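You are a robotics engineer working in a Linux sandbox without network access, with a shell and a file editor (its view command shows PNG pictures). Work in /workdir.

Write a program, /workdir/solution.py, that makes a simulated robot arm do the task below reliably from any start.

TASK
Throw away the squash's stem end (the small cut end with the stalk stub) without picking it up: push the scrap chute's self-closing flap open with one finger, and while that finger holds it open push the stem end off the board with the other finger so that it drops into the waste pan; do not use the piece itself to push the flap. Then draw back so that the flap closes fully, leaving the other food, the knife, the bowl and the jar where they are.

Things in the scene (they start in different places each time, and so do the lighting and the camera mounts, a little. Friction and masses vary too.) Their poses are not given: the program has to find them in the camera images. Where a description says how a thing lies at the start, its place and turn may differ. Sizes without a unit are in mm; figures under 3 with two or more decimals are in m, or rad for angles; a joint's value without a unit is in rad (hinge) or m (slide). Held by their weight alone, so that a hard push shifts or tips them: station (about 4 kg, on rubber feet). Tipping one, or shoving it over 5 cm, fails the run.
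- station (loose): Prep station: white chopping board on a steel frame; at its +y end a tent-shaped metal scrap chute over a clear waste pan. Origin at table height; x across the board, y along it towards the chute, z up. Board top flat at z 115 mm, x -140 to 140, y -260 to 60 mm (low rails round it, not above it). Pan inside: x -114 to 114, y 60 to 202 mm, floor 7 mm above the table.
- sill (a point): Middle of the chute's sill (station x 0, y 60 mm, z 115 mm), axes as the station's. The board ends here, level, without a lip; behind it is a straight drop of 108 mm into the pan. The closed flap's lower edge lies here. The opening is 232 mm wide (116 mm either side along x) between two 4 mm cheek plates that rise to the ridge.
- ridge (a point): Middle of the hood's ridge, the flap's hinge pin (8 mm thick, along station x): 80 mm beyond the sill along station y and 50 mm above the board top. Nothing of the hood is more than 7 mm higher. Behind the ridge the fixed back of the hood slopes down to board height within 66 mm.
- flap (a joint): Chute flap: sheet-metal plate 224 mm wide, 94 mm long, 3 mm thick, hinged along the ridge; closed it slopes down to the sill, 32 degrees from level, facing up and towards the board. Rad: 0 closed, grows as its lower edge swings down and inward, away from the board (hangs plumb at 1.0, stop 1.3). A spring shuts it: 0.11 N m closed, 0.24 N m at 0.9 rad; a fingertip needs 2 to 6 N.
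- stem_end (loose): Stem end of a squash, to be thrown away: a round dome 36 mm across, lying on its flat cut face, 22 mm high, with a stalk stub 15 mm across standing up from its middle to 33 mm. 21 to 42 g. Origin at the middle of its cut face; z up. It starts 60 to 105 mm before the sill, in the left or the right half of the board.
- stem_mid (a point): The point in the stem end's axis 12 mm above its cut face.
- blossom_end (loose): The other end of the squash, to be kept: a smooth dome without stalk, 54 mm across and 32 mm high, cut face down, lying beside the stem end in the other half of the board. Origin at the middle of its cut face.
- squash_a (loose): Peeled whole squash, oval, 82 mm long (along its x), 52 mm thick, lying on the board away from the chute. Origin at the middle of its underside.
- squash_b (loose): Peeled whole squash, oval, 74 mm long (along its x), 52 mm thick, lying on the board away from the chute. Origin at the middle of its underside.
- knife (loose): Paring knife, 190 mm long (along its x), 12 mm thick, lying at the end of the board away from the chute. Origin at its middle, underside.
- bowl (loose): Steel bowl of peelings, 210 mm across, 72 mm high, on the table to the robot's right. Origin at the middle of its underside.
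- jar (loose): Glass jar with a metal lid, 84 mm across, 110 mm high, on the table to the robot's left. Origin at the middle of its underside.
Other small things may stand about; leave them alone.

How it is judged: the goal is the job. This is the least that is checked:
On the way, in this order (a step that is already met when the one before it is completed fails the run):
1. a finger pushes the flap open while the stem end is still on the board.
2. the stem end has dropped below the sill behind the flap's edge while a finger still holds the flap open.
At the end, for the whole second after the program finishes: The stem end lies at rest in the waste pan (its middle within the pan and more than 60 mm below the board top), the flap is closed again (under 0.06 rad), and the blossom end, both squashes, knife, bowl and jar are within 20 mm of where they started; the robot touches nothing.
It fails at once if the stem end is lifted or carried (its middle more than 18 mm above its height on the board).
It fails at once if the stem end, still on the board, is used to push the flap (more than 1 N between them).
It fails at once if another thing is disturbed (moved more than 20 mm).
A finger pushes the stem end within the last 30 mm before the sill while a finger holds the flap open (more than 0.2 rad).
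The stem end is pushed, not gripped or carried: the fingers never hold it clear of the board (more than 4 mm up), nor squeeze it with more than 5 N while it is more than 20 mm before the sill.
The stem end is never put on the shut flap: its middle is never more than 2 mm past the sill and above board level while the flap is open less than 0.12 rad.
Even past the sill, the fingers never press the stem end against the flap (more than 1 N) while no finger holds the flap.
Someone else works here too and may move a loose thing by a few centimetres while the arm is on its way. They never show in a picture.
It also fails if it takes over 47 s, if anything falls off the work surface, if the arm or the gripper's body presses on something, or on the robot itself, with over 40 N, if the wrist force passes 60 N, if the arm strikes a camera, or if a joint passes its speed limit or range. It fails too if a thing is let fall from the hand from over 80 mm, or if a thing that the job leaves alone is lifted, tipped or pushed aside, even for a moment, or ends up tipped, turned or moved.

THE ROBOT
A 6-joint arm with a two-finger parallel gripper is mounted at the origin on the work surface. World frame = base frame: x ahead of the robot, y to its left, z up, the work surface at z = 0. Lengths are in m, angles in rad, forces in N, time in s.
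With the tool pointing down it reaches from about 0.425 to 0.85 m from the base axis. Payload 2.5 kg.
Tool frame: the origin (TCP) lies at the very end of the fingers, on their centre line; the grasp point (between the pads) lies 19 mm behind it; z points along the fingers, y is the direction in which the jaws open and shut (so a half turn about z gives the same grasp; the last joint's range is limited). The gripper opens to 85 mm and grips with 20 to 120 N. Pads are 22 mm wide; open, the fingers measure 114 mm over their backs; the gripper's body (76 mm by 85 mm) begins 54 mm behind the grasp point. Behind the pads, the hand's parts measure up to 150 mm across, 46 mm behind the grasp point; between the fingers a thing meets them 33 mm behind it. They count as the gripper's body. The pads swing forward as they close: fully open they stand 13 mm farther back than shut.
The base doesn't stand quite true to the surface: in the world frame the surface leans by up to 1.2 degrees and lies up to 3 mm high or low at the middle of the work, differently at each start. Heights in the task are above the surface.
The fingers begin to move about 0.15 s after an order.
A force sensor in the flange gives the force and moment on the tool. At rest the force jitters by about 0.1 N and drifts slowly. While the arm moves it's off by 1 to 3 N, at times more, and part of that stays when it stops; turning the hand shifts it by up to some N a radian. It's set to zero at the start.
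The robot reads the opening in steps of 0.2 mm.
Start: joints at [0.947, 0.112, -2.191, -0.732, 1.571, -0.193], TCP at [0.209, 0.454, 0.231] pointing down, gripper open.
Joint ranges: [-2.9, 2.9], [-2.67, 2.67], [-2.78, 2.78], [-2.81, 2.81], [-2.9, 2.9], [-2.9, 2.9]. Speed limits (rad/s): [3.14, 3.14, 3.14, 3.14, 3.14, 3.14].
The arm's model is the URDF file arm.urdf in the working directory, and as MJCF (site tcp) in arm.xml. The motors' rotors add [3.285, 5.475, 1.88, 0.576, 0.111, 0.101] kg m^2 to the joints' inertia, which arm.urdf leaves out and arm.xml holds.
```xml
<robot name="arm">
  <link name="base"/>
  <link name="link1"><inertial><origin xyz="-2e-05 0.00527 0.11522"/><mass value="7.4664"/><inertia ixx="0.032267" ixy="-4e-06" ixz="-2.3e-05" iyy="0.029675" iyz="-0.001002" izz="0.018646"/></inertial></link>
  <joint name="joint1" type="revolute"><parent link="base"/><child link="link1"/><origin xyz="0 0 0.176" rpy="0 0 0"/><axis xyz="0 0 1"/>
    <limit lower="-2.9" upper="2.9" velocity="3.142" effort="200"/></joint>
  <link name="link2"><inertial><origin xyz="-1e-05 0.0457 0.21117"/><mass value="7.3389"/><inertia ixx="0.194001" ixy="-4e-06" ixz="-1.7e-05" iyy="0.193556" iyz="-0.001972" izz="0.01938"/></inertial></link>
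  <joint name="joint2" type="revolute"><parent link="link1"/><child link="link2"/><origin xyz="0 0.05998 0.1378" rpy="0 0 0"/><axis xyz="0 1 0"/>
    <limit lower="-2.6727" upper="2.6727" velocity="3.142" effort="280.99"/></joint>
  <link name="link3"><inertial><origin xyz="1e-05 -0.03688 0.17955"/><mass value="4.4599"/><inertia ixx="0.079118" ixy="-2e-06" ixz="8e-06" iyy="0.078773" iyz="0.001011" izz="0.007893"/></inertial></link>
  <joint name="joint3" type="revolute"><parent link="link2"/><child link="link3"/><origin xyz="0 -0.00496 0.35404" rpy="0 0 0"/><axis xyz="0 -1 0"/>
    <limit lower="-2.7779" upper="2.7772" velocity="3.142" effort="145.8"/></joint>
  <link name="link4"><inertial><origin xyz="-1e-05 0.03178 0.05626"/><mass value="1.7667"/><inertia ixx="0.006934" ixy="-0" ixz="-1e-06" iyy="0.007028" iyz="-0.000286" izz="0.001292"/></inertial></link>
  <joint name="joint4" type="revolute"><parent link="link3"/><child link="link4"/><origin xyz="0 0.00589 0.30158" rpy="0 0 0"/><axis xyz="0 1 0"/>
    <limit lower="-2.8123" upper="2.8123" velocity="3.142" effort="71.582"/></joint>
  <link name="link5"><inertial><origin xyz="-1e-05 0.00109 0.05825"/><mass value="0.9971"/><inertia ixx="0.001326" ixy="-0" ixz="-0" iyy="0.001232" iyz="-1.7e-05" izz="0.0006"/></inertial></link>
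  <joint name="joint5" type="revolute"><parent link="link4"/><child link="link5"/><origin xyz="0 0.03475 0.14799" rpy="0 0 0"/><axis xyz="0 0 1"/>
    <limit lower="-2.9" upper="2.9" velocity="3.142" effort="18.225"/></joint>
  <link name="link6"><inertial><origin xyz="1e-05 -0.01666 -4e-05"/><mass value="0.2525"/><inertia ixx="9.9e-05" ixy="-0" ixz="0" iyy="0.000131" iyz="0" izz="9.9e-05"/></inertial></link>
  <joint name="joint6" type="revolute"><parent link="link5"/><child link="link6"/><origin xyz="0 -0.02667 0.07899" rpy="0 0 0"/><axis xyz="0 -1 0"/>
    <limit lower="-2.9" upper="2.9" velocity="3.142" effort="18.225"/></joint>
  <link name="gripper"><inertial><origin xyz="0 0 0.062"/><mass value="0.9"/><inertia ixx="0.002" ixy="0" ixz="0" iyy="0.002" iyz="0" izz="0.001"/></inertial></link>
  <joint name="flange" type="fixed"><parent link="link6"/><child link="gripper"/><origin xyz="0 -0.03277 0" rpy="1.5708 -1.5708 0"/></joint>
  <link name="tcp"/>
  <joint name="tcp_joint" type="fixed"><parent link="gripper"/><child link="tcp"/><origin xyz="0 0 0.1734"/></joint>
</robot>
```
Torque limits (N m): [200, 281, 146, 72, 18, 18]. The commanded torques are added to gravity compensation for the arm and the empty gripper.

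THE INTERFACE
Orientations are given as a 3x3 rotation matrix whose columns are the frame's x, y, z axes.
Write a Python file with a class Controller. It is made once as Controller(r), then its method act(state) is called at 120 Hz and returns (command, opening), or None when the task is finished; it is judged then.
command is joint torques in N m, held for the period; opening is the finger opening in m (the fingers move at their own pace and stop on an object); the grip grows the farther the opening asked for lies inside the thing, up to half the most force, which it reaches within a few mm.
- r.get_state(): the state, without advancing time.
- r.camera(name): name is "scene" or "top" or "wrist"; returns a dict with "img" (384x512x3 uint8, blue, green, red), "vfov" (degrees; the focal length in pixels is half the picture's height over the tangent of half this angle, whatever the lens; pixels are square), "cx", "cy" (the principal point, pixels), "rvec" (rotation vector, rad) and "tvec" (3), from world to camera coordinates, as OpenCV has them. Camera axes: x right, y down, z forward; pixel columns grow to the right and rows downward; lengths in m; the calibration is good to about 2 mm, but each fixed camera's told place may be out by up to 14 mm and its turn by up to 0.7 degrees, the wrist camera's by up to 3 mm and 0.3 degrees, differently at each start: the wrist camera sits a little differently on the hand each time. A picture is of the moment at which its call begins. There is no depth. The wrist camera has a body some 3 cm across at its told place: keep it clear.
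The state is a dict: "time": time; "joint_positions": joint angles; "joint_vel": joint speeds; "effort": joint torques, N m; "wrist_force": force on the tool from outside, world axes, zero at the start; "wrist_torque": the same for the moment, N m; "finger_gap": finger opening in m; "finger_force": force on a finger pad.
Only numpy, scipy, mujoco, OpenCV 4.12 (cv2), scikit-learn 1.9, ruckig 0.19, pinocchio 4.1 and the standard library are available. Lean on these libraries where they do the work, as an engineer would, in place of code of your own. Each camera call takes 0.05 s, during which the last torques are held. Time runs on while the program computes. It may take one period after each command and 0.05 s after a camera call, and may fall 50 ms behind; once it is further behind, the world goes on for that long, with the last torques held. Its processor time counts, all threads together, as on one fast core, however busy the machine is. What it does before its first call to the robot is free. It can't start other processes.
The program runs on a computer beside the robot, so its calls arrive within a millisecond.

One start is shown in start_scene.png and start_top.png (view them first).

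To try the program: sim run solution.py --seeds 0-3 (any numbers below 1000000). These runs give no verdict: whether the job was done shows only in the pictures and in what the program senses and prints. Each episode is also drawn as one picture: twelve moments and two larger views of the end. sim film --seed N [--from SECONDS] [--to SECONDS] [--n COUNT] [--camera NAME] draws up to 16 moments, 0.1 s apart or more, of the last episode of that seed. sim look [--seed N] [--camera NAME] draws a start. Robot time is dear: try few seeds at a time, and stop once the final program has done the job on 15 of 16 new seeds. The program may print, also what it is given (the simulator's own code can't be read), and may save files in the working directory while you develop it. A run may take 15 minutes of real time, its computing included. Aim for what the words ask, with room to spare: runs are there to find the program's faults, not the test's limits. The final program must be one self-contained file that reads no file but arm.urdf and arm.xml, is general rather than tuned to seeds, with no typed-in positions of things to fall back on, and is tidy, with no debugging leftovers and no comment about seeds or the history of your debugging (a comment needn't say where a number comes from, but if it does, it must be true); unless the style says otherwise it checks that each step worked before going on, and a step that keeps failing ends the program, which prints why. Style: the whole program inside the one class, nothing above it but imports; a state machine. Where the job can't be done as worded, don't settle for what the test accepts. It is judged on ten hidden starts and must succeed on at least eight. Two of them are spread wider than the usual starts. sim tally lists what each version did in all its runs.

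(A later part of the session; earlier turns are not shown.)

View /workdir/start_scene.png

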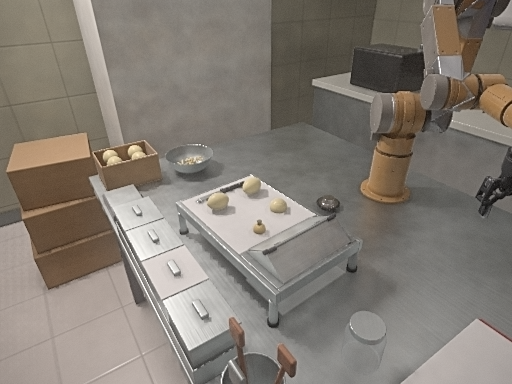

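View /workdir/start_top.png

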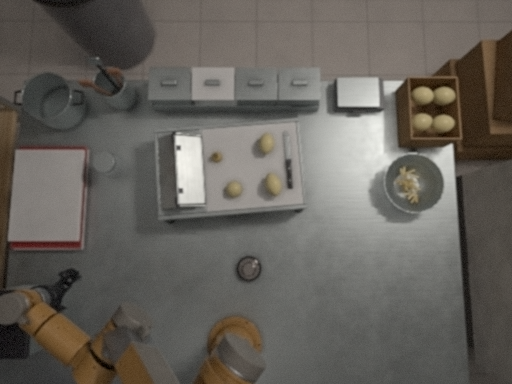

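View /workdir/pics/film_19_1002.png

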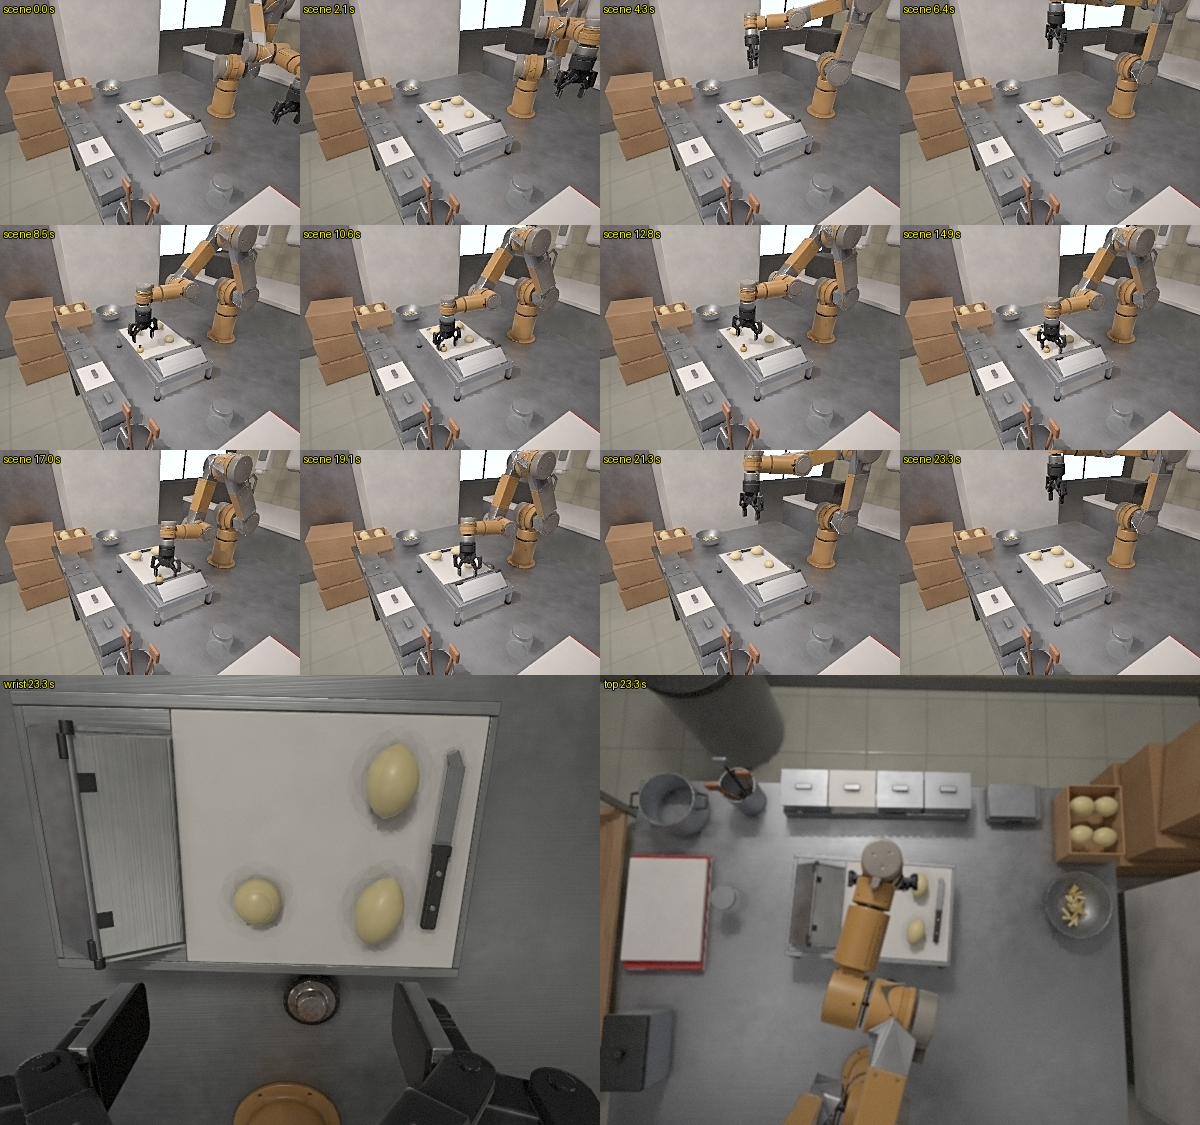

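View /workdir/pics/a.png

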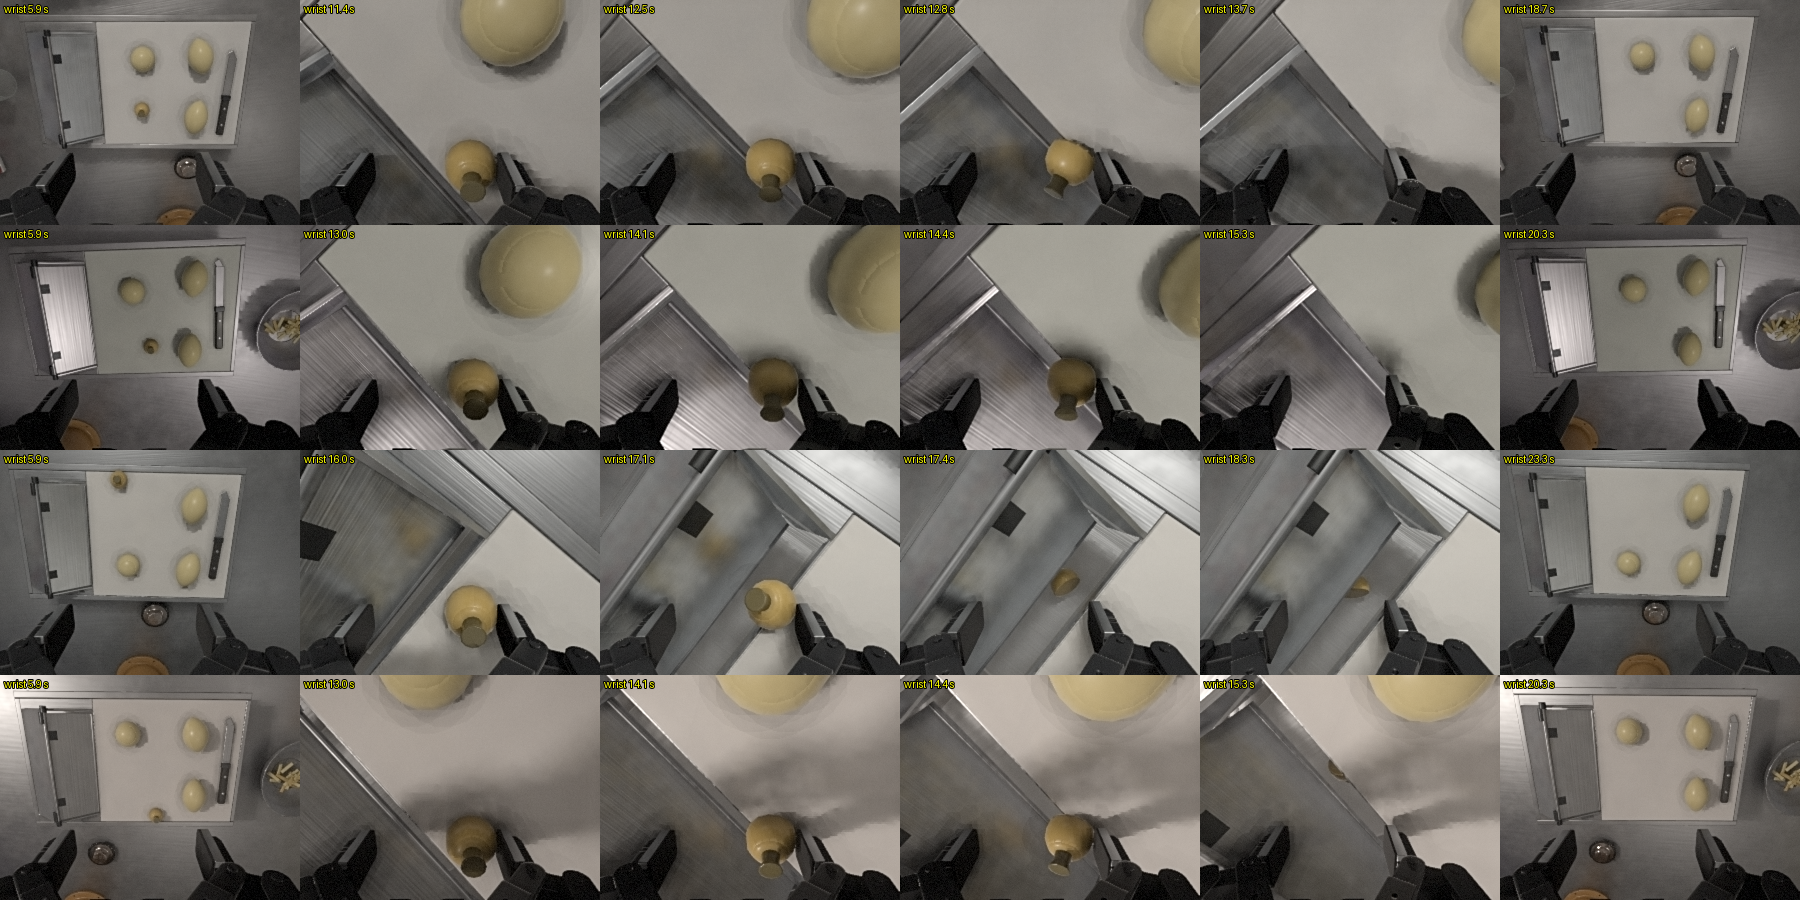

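```bash
cd /workdir; f=$(sim film --seed 1002 --from 17.5 --to 19.2 --n 16 --camera wrist | awk '{print $2}'); python -c "
import cv2,numpy as np; i=cv2.imread('$f'); t=[cv2.resize(i[r*225+90:r*225+190,c*300+100:c*300+220],None,fx=3,fy=3,interpolation=cv2.INTER_CUBIC) for r in range(4) for c in range(4)]
cv2.imwrite('pics/a.png',np.vstack([np.hstack(t[k:k+4]) for k in range(0,16,4)]))"
```

View /workdir/pics/a.png

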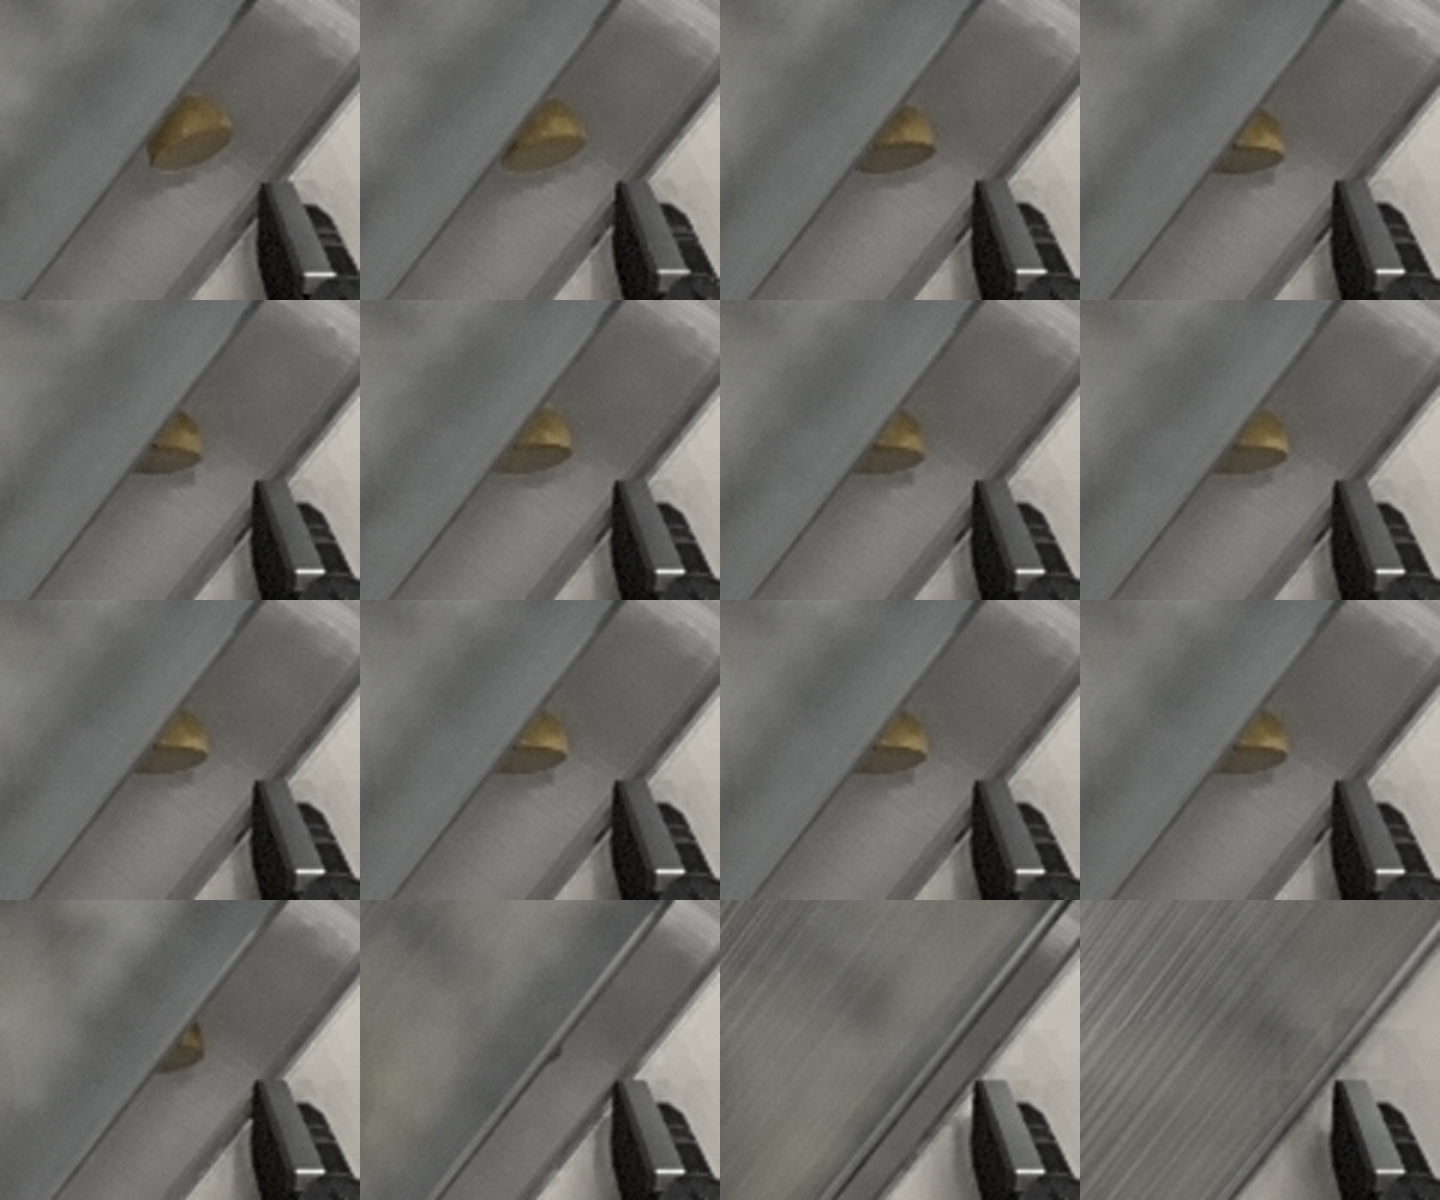

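```bash
cd /workdir; sim run solution.py --seeds 1004-1009 | tee dev/out | grep -v drawn; python dev/sheet.py $(sed -n 's/^seed \([0-9]*\): ran (\([0-9.]*\) s.*/\1:\2/p' dev/out)
```

View /workdir/pics/a.png

```text
seed 1004: ran (18.05 s, 0.06 s of it while the program computed)
  peaks (forces smoothed over 0.04 s; joint_speed as a share of its limit): {'wrist_N': 9.53, 'joint_speed': 0.51}
  printed:
    The stem end went down the chute and the flap is shut.
seed 1005: ran (25.08 s, 0.12 s of it while the program computed)
  peaks (forces smoothed over 0.04 s; joint_speed as a share of its limit): {'wrist_N': 10.05, 'joint_speed': 0.51}
  printed:
    The stem end went down the chute and the flap is shut.
seed 1006: ran (25.83 s, 0.12 s of it while the program computed)
  peaks (forces smoothed over 0.04 s; joint_speed as a share of its limit): {'wrist_N': 9.51, 'joint_speed': 0.51}
  printed:
    The stem end went down the chute and the flap is shut.
seed 1007: ran (20.07 s, 0.1 s of it while the program computed)
  peaks (forces smoothed over 0.04 s; joint_speed as a share of its limit): {'wrist_N': 10.05, 'joint_speed': 0.51}
  printed:
    The stem end went down the chute and the flap is shut.
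seed 1008: ran (26.11 s, 0.07 s of it while the program computed)
  peaks (forces smoothed over 0.04 s; joint_speed as a share of its limit): {'wrist_N': 9.12, 'joint_speed': 0.51}
  printed:
    The stem end went down the chute and the flap is shut.
seed 1009: ran (19.05 s, 0.1 s of it while the program computed)
  peaks (forces smoothed over 0.04 s; joint_speed as a share of its limit): {'wrist_N': 9.42, 'joint_speed': 0.51}
  printed:
    The stem end went down the chute and the flap is shut.
6 run
```

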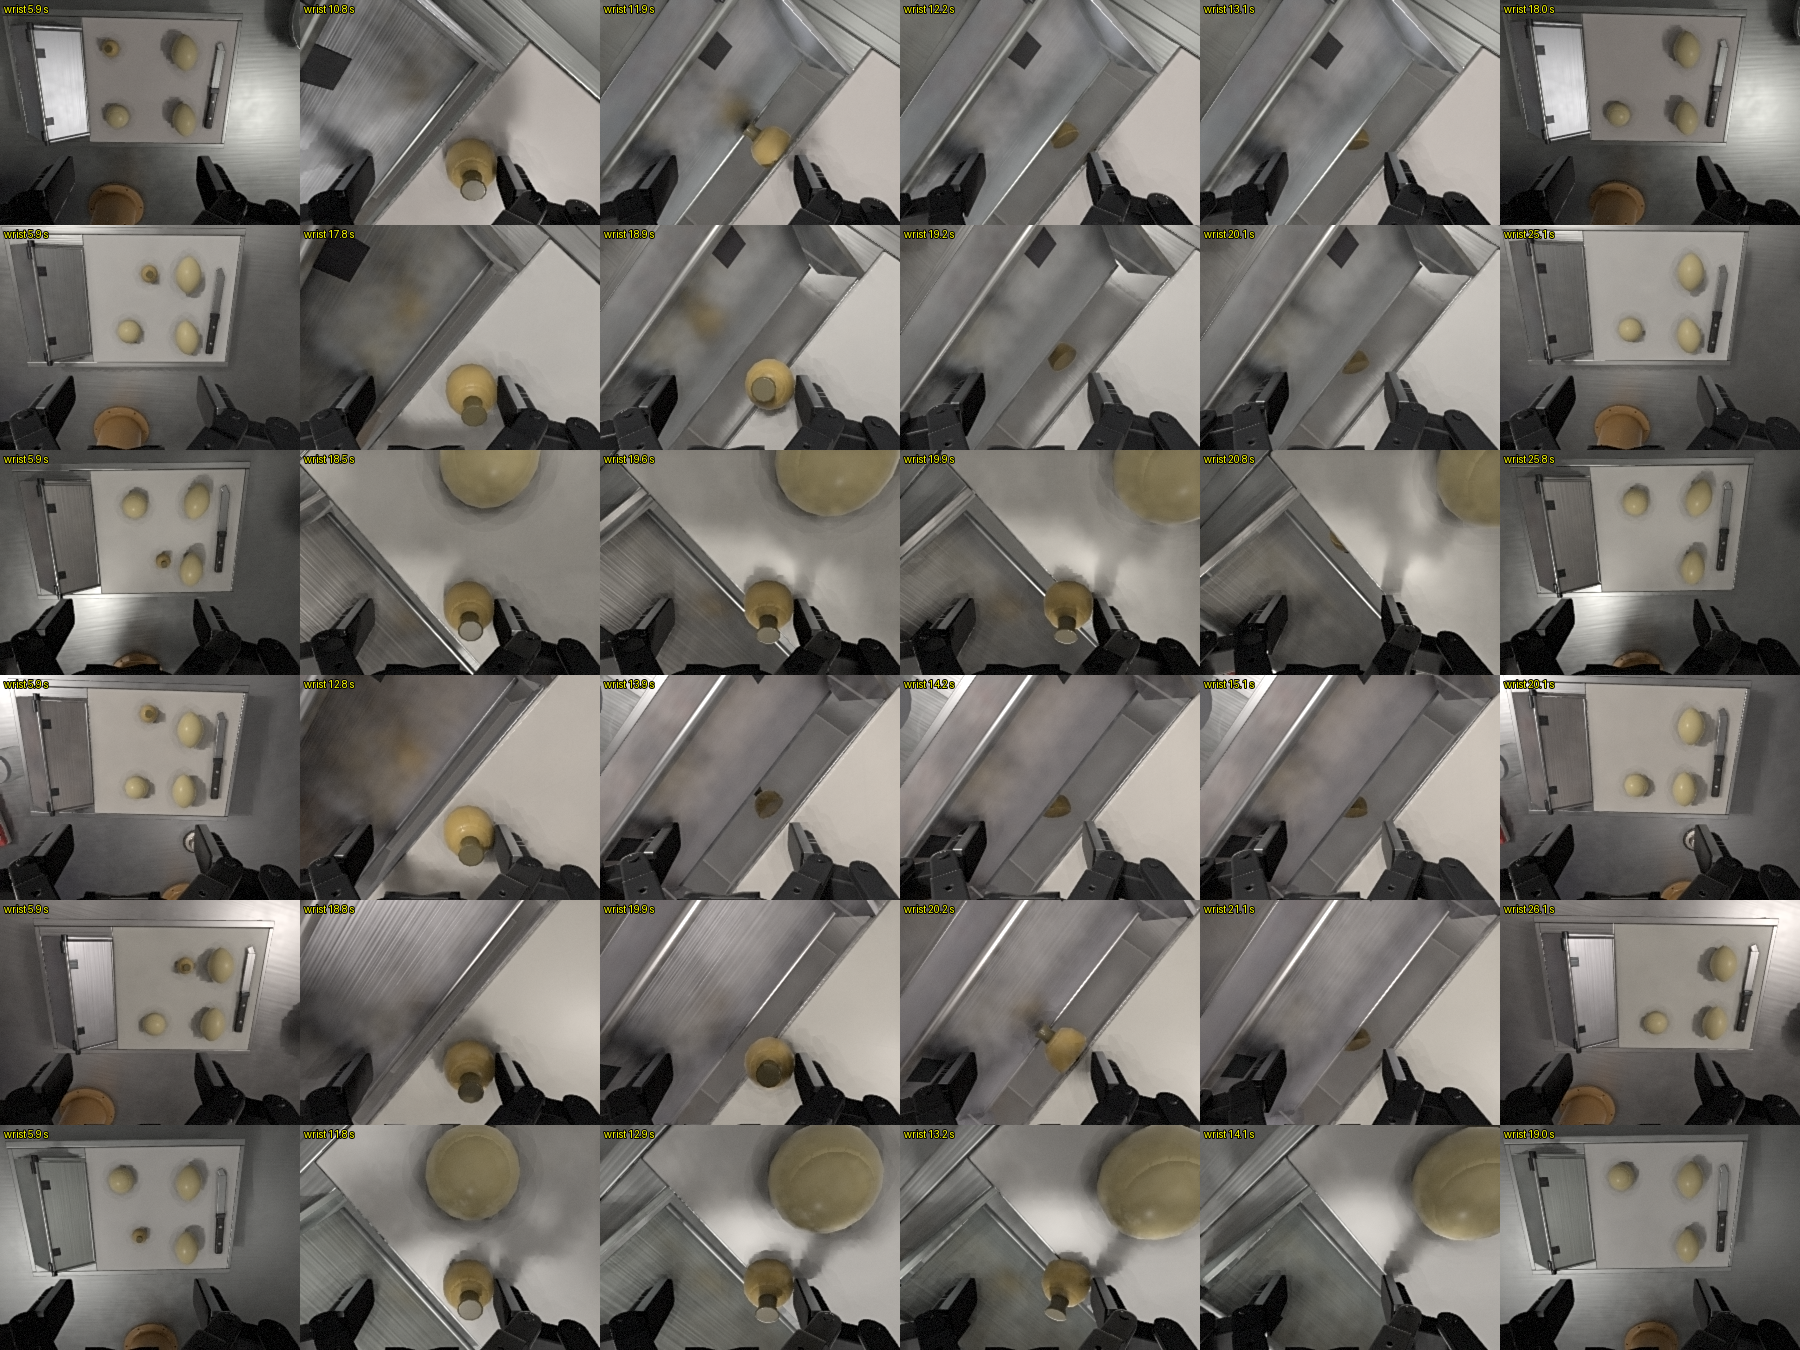

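```bash
cd /workdir; sim run solution.py --seeds 1010-1015 | tee dev/out | grep -v drawn; python dev/sheet.py $(sed -n 's/^seed \([0-9]*\): ran (\([0-9.]*\) s.*/\1:\2/p' dev/out); sim tally
```

View /workdir/pics/a.png

```text
seed 1010: ran (19.51 s, 0.11 s of it while the program computed)
  peaks (forces smoothed over 0.04 s; joint_speed as a share of its limit): {'wrist_N': 9.94, 'joint_speed': 0.51}
  printed:
    The stem end went down the chute and the flap is shut.
seed 1011: ran (33.12 s, 0.17 s of it while the program computed)
  peaks (forces smoothed over 0.04 s; joint_speed as a share of its limit): {'wrist_N': 9.18, 'joint_speed': 0.51}
  printed:
    VERIFY: the stem end is still on the board; going to SURVEY.
    The stem end went down the chute and the flap is shut.
seed 1012: ran (19.57 s, 0.12 s of it while the program computed)
  peaks (forces smoothed over 0.04 s; joint_speed as a share of its limit): {'wrist_N': 8.73, 'joint_speed': 0.51}
  printed:
    Stopped in VERIFY: the flap has not shut; something may be caught in it.
seed 1013: ran (17.98 s, 0.12 s of it while the program computed)
  peaks (forces smoothed over 0.04 s; joint_speed as a share of its limit): {'wrist_N': 9.44, 'joint_speed': 0.51}
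  printed:
    The stem end went down the chute and the flap is shut.
seed 1014: ran (19.47 s, 0.1 s of it while the program computed)
  peaks (forces smoothed over 0.04 s; joint_speed as a share of its limit): {'wrist_N': 9.93, 'joint_speed': 0.51}
  printed:
    The stem end went down the chute and the flap is shut.
seed 1015: ran (18.54 s, 0.07 s of it while the program computed)
  peaks (forces smoothed over 0.04 s; joint_speed as a share of its limit): {'wrist_N': 9.46, 'joint_speed': 0.51}
  printed:
    The stem end went down the chute and the flap is shut.
6 run
version 1, dev/probe.py: 1 runs, on seeds 1; peak wrist force 3 N, highest fall 0 mm, largest shift of a thing to be left alone 0 mm
version 2, dev/logged.py: 4 runs, on seeds 2,7,11,27; peak wrist force 8 N, highest fall 50 mm, largest shift of a thing to be left alone 0 mm
version 3, dev/ridge.py: 1 runs, on seeds 3; peak wrist force 10 N, highest fall 42 mm, largest shift of a thing to be left alone 0 mm
version 4, dev/logged.py: 2 runs, on seeds 12-13; peak wrist force 25 N, highest fall 54 mm, largest shift of a thing to be left alone 0 mm
version 5, dev/logged.py: 4 runs, on seeds 12,14-16; peak wrist force 10 N, highest fall 49 mm, largest shift of a thing to be left alone 0 mm
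version 6, dev/faults.py: 1 runs, on seeds 24; peak wrist force 9 N, highest fall 62 mm, largest shift of a thing to be left alone 0 mm
version 7, dev/logged.py: 2 runs, on seeds 9,18; peak wrist force 10 N, highest fall 53 mm, largest shift of a thing to be left alone 0 mm
version 8, solution.py as it stands: 16 runs, on seeds 1000-1015; peak wrist force 10 N, highest fall 69 mm, largest shift of a thing to be left alone 0 mm
```

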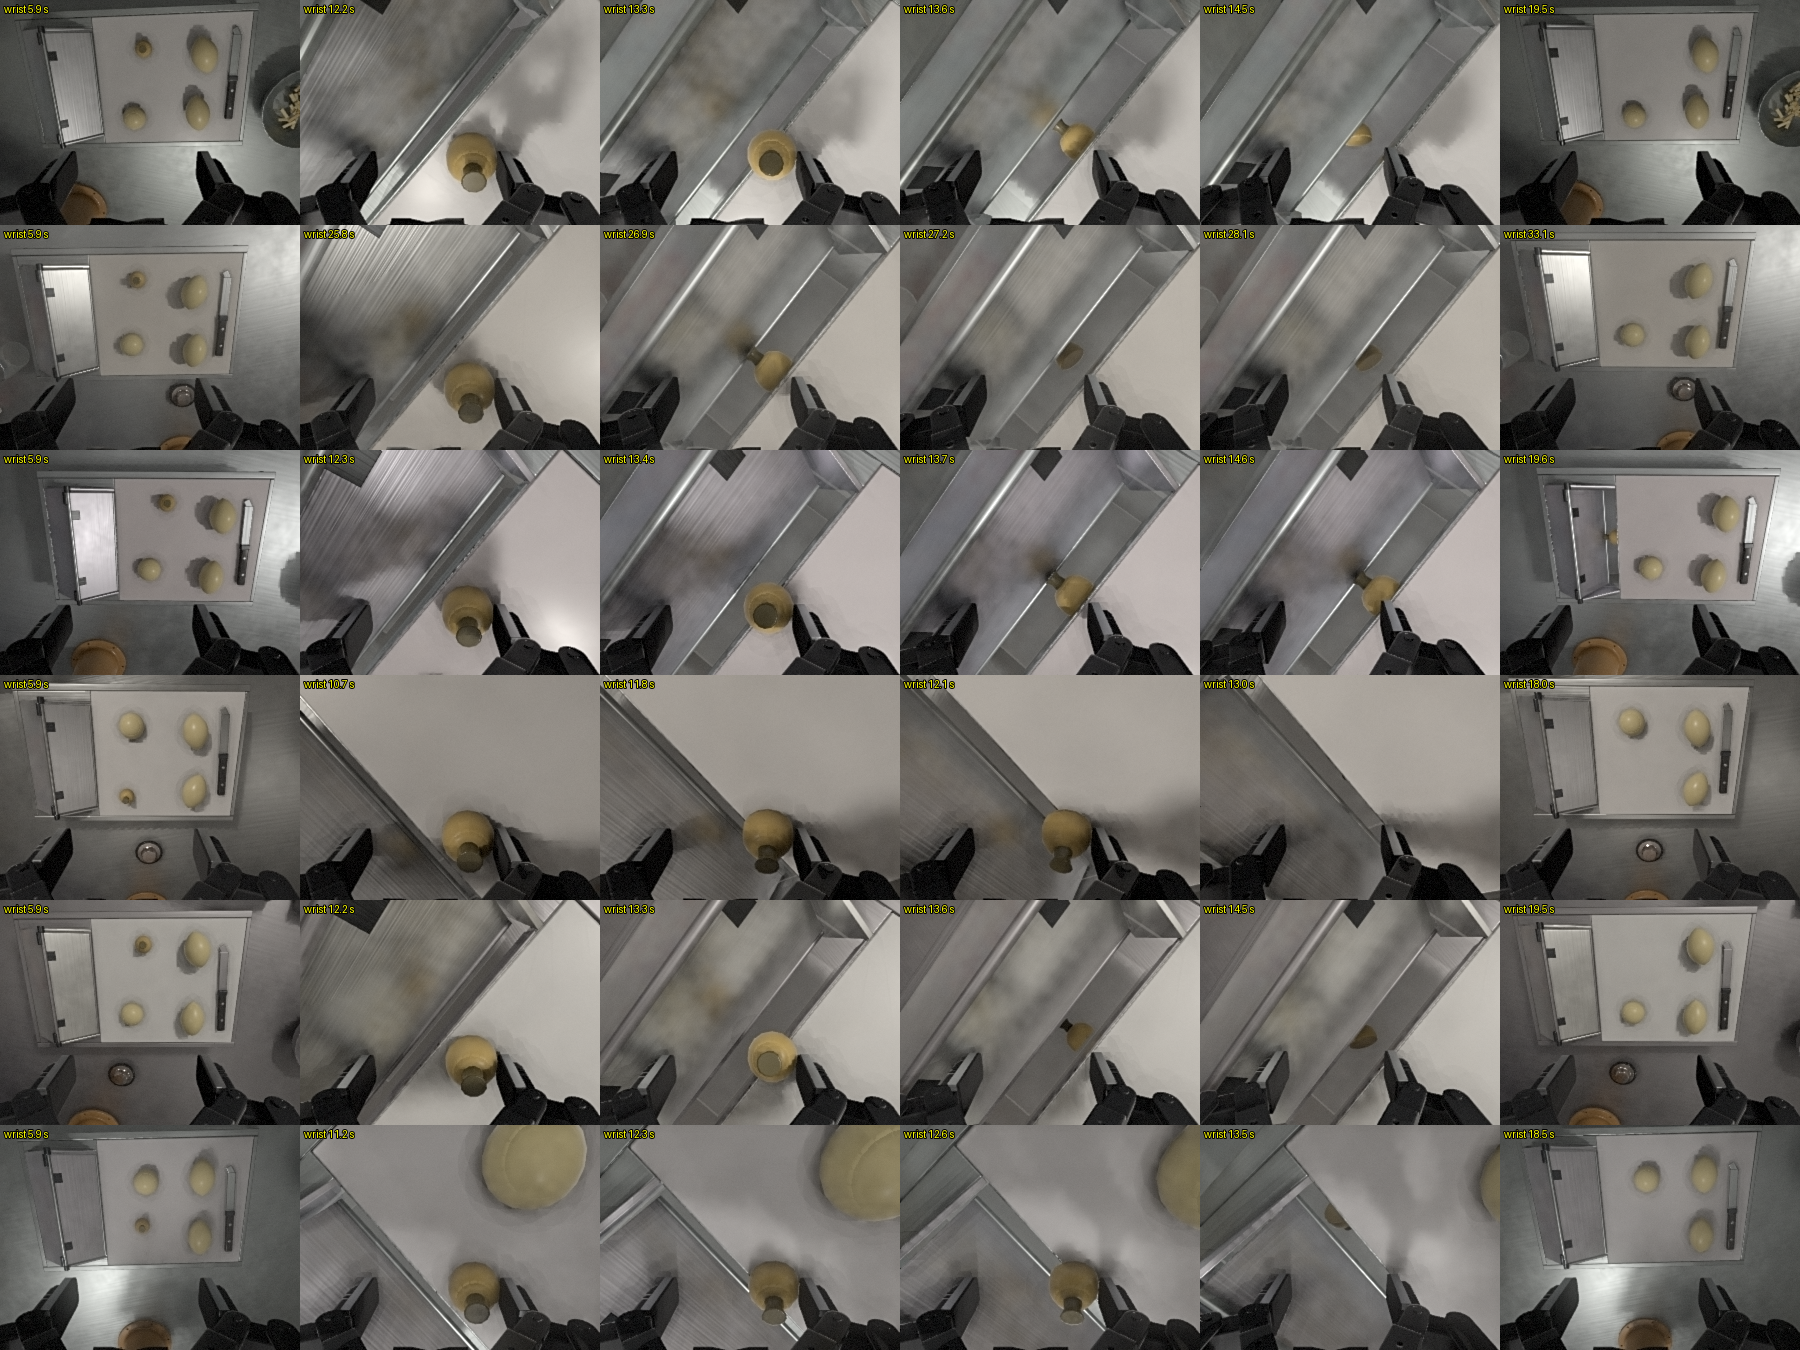

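```bash
cd /workdir; cp $(sim film --seed 1011 --from 11 --to 15.5 --n 16 --camera wrist | awk '{print $2}') pics/a.png
python - <<'E'
s=open('dev/geo2.py').read(); exec(s[:s.index("print('straight')")])
for K in ([(-46,2.5,.09,84),(-15,2.7,.15,68),(13,2.5,.28,45),(46,.5,.47,18)],[(-46,4,.09,84),(-15,4.4,.19,70.5),(13,4,.31,46.5),(47,.5,.49,17.5)]):
    K=np.array(K); P=PchipInterpolator(K[:,0],K); print()
    for y in (-46,-35,-25,-18,-12,-6,0,8,16,24,32,40,46):
        _,z,a,g=P(y); ev(0,y+18,z-8*np.sin(a),np.degrees(a),0,g)
E
```

View /workdir/pics/a.png

```text

ys -28.0 y -46.0 z 2.5 a 5.2 b 0 g 84 tip [45.6 10.8] th 0.32 throat 18.6 L 52 ridge [14.3 13. ]
ys -17.0 y -35.0 z 2.6 a 5.9 b 0 g 79 tip [51.9 11.6] th 0.41 throat 25.4 L 48 ridge [9.5 7.5]
ys  -7.0 y -25.0 z 2.7 a 7.1 b 0 g 74 tip [56.4 12.8] th 0.48 throat 30.9 L 44 ridge [6.8 4.1]
ys   0.0 y -18.0 z 2.7 a 8.1 b 0 g 70 tip [59.1 13.7] th 0.53 throat 34.5 L 42 ridge [5.4 2.2]
ys   6.0 y -12.0 z 2.7 a 9.1 b 0 g 66 tip [61.  14.4] th 0.56 throat 37.4 L 40 ridge [4.5 1.1]
ys  12.0 y -6.0 z 2.7 a 10.5 b 0 g 61 tip [62.2 15.3] th 0.58 throat 38.9 L 39 ridge [4.7 0.8]
ys  18.0 y 0.0 z 2.6 a 12.1 b 0 g 56 tip [62.8 16.1] th 0.58 throat 39.3 L 38 ridge [5.4 1.3]
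ys  26.0 y 8.0 z 2.6 a 14.5 b 0 g 49 tip [63.4 16.9] th 0.59 throat 39.8 L 37 ridge [6.7 2.2]
ys  34.0 y 16.0 z 2.4 a 16.9 b 0 g 43 tip [64.3 17.2] th 0.61 throat 41.6 L 36 ridge [7.3 2.6]
ys  42.0 y 24.0 z 2.1 a 19.4 b 0 g 36 tip [65.5 16.8] th 0.64 throat 44.5 L 36 ridge [7.6 2.9]
ys  50.0 y 32.0 z 1.6 a 22.0 b 0 g 29 tip [66.7 15.7] th 0.68 throat 48.1 L 37 ridge [7.9 3.2]
ys  58.0 y 40.0 z 1.0 a 24.8 b 0 g 23 tip [68.1 14. ] th 0.73 throat 52.5 L 38 ridge [8.1 3.7]
ys  64.0 y 46.0 z 0.5 a 26.9 b 0 g 18 tip [69.2 12.3] th 0.77 throat 56.1 L 39 ridge [8.3 4.2]

ys -28.0 y -46.0 z 4.0 a 5.2 b 0 g 84 tip [45.6 12.3] th 0.30 throat 17.3 L 51 ridge [14.9 13.2]
ys -17.0 y -35.0 z 4.2 a 7.0 b 0 g 81 tip [52.9 15. ] th 0.39 throat 23.5 L 44 ridge [10.7  7.8]
ys  -7.0 y -25.0 z 4.4 a 8.8 b 0 g 76 tip [58.  17.3] th 0.46 throat 29.1 L 39 ridge [8.2 4.2]
ys   0.0 y -18.0 z 4.4 a 10.3 b 0 g 72 tip [60.9 18.7] th 0.51 throat 33.0 L 37 ridge [6.8 2.3]
ys   6.0 y -12.0 z 4.4 a 11.5 b 0 g 69 tip [63.  19.7] th 0.55 throat 36.2 L 35 ridge [6. 1.]
ys  12.0 y -6.0 z 4.4 a 12.9 b 0 g 64 tip [64.1 20.4] th 0.56 throat 37.8 L 34 ridge [6.  0.9]
ys  18.0 y 0.0 z 4.3 a 14.4 b 0 g 59 tip [64.4 20.8] th 0.57 throat 38.1 L 33 ridge [6.6 1.6]
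ys  26.0 y 8.0 z 4.1 a 16.4 b 0 g 51 tip [64.6 20.8] th 0.57 throat 38.4 L 33 ridge [7.6 2.7]
ys  34.0 y 16.0 z 3.9 a 18.6 b 0 g 44 tip [65.2 20.4] th 0.59 throat 40.3 L 33 ridge [8.1 3.2]
ys  42.0 y 24.0 z 3.4 a 20.9 b 0 g 37 tip [66.1 19.4] th 0.63 throat 43.6 L 34 ridge [8.3 3.3]
ys  50.0 y 32.0 z 2.6 a 23.3 b 0 g 30 tip [67.2 17.7] th 0.68 throat 47.6 L 35 ridge [8.4 3.4]
ys  58.0 y 40.0 z 1.5 a 25.8 b 0 g 23 tip [68.3 15.2] th 0.73 throat 52.3 L 37 ridge [8.6 3.8]
ys  64.0 y 46.0 z 0.7 a 27.7 b 0 g 18 tip [69.3 12.9] th 0.77 throat 56.0 L 39 ridge [8.7 4.4]
```

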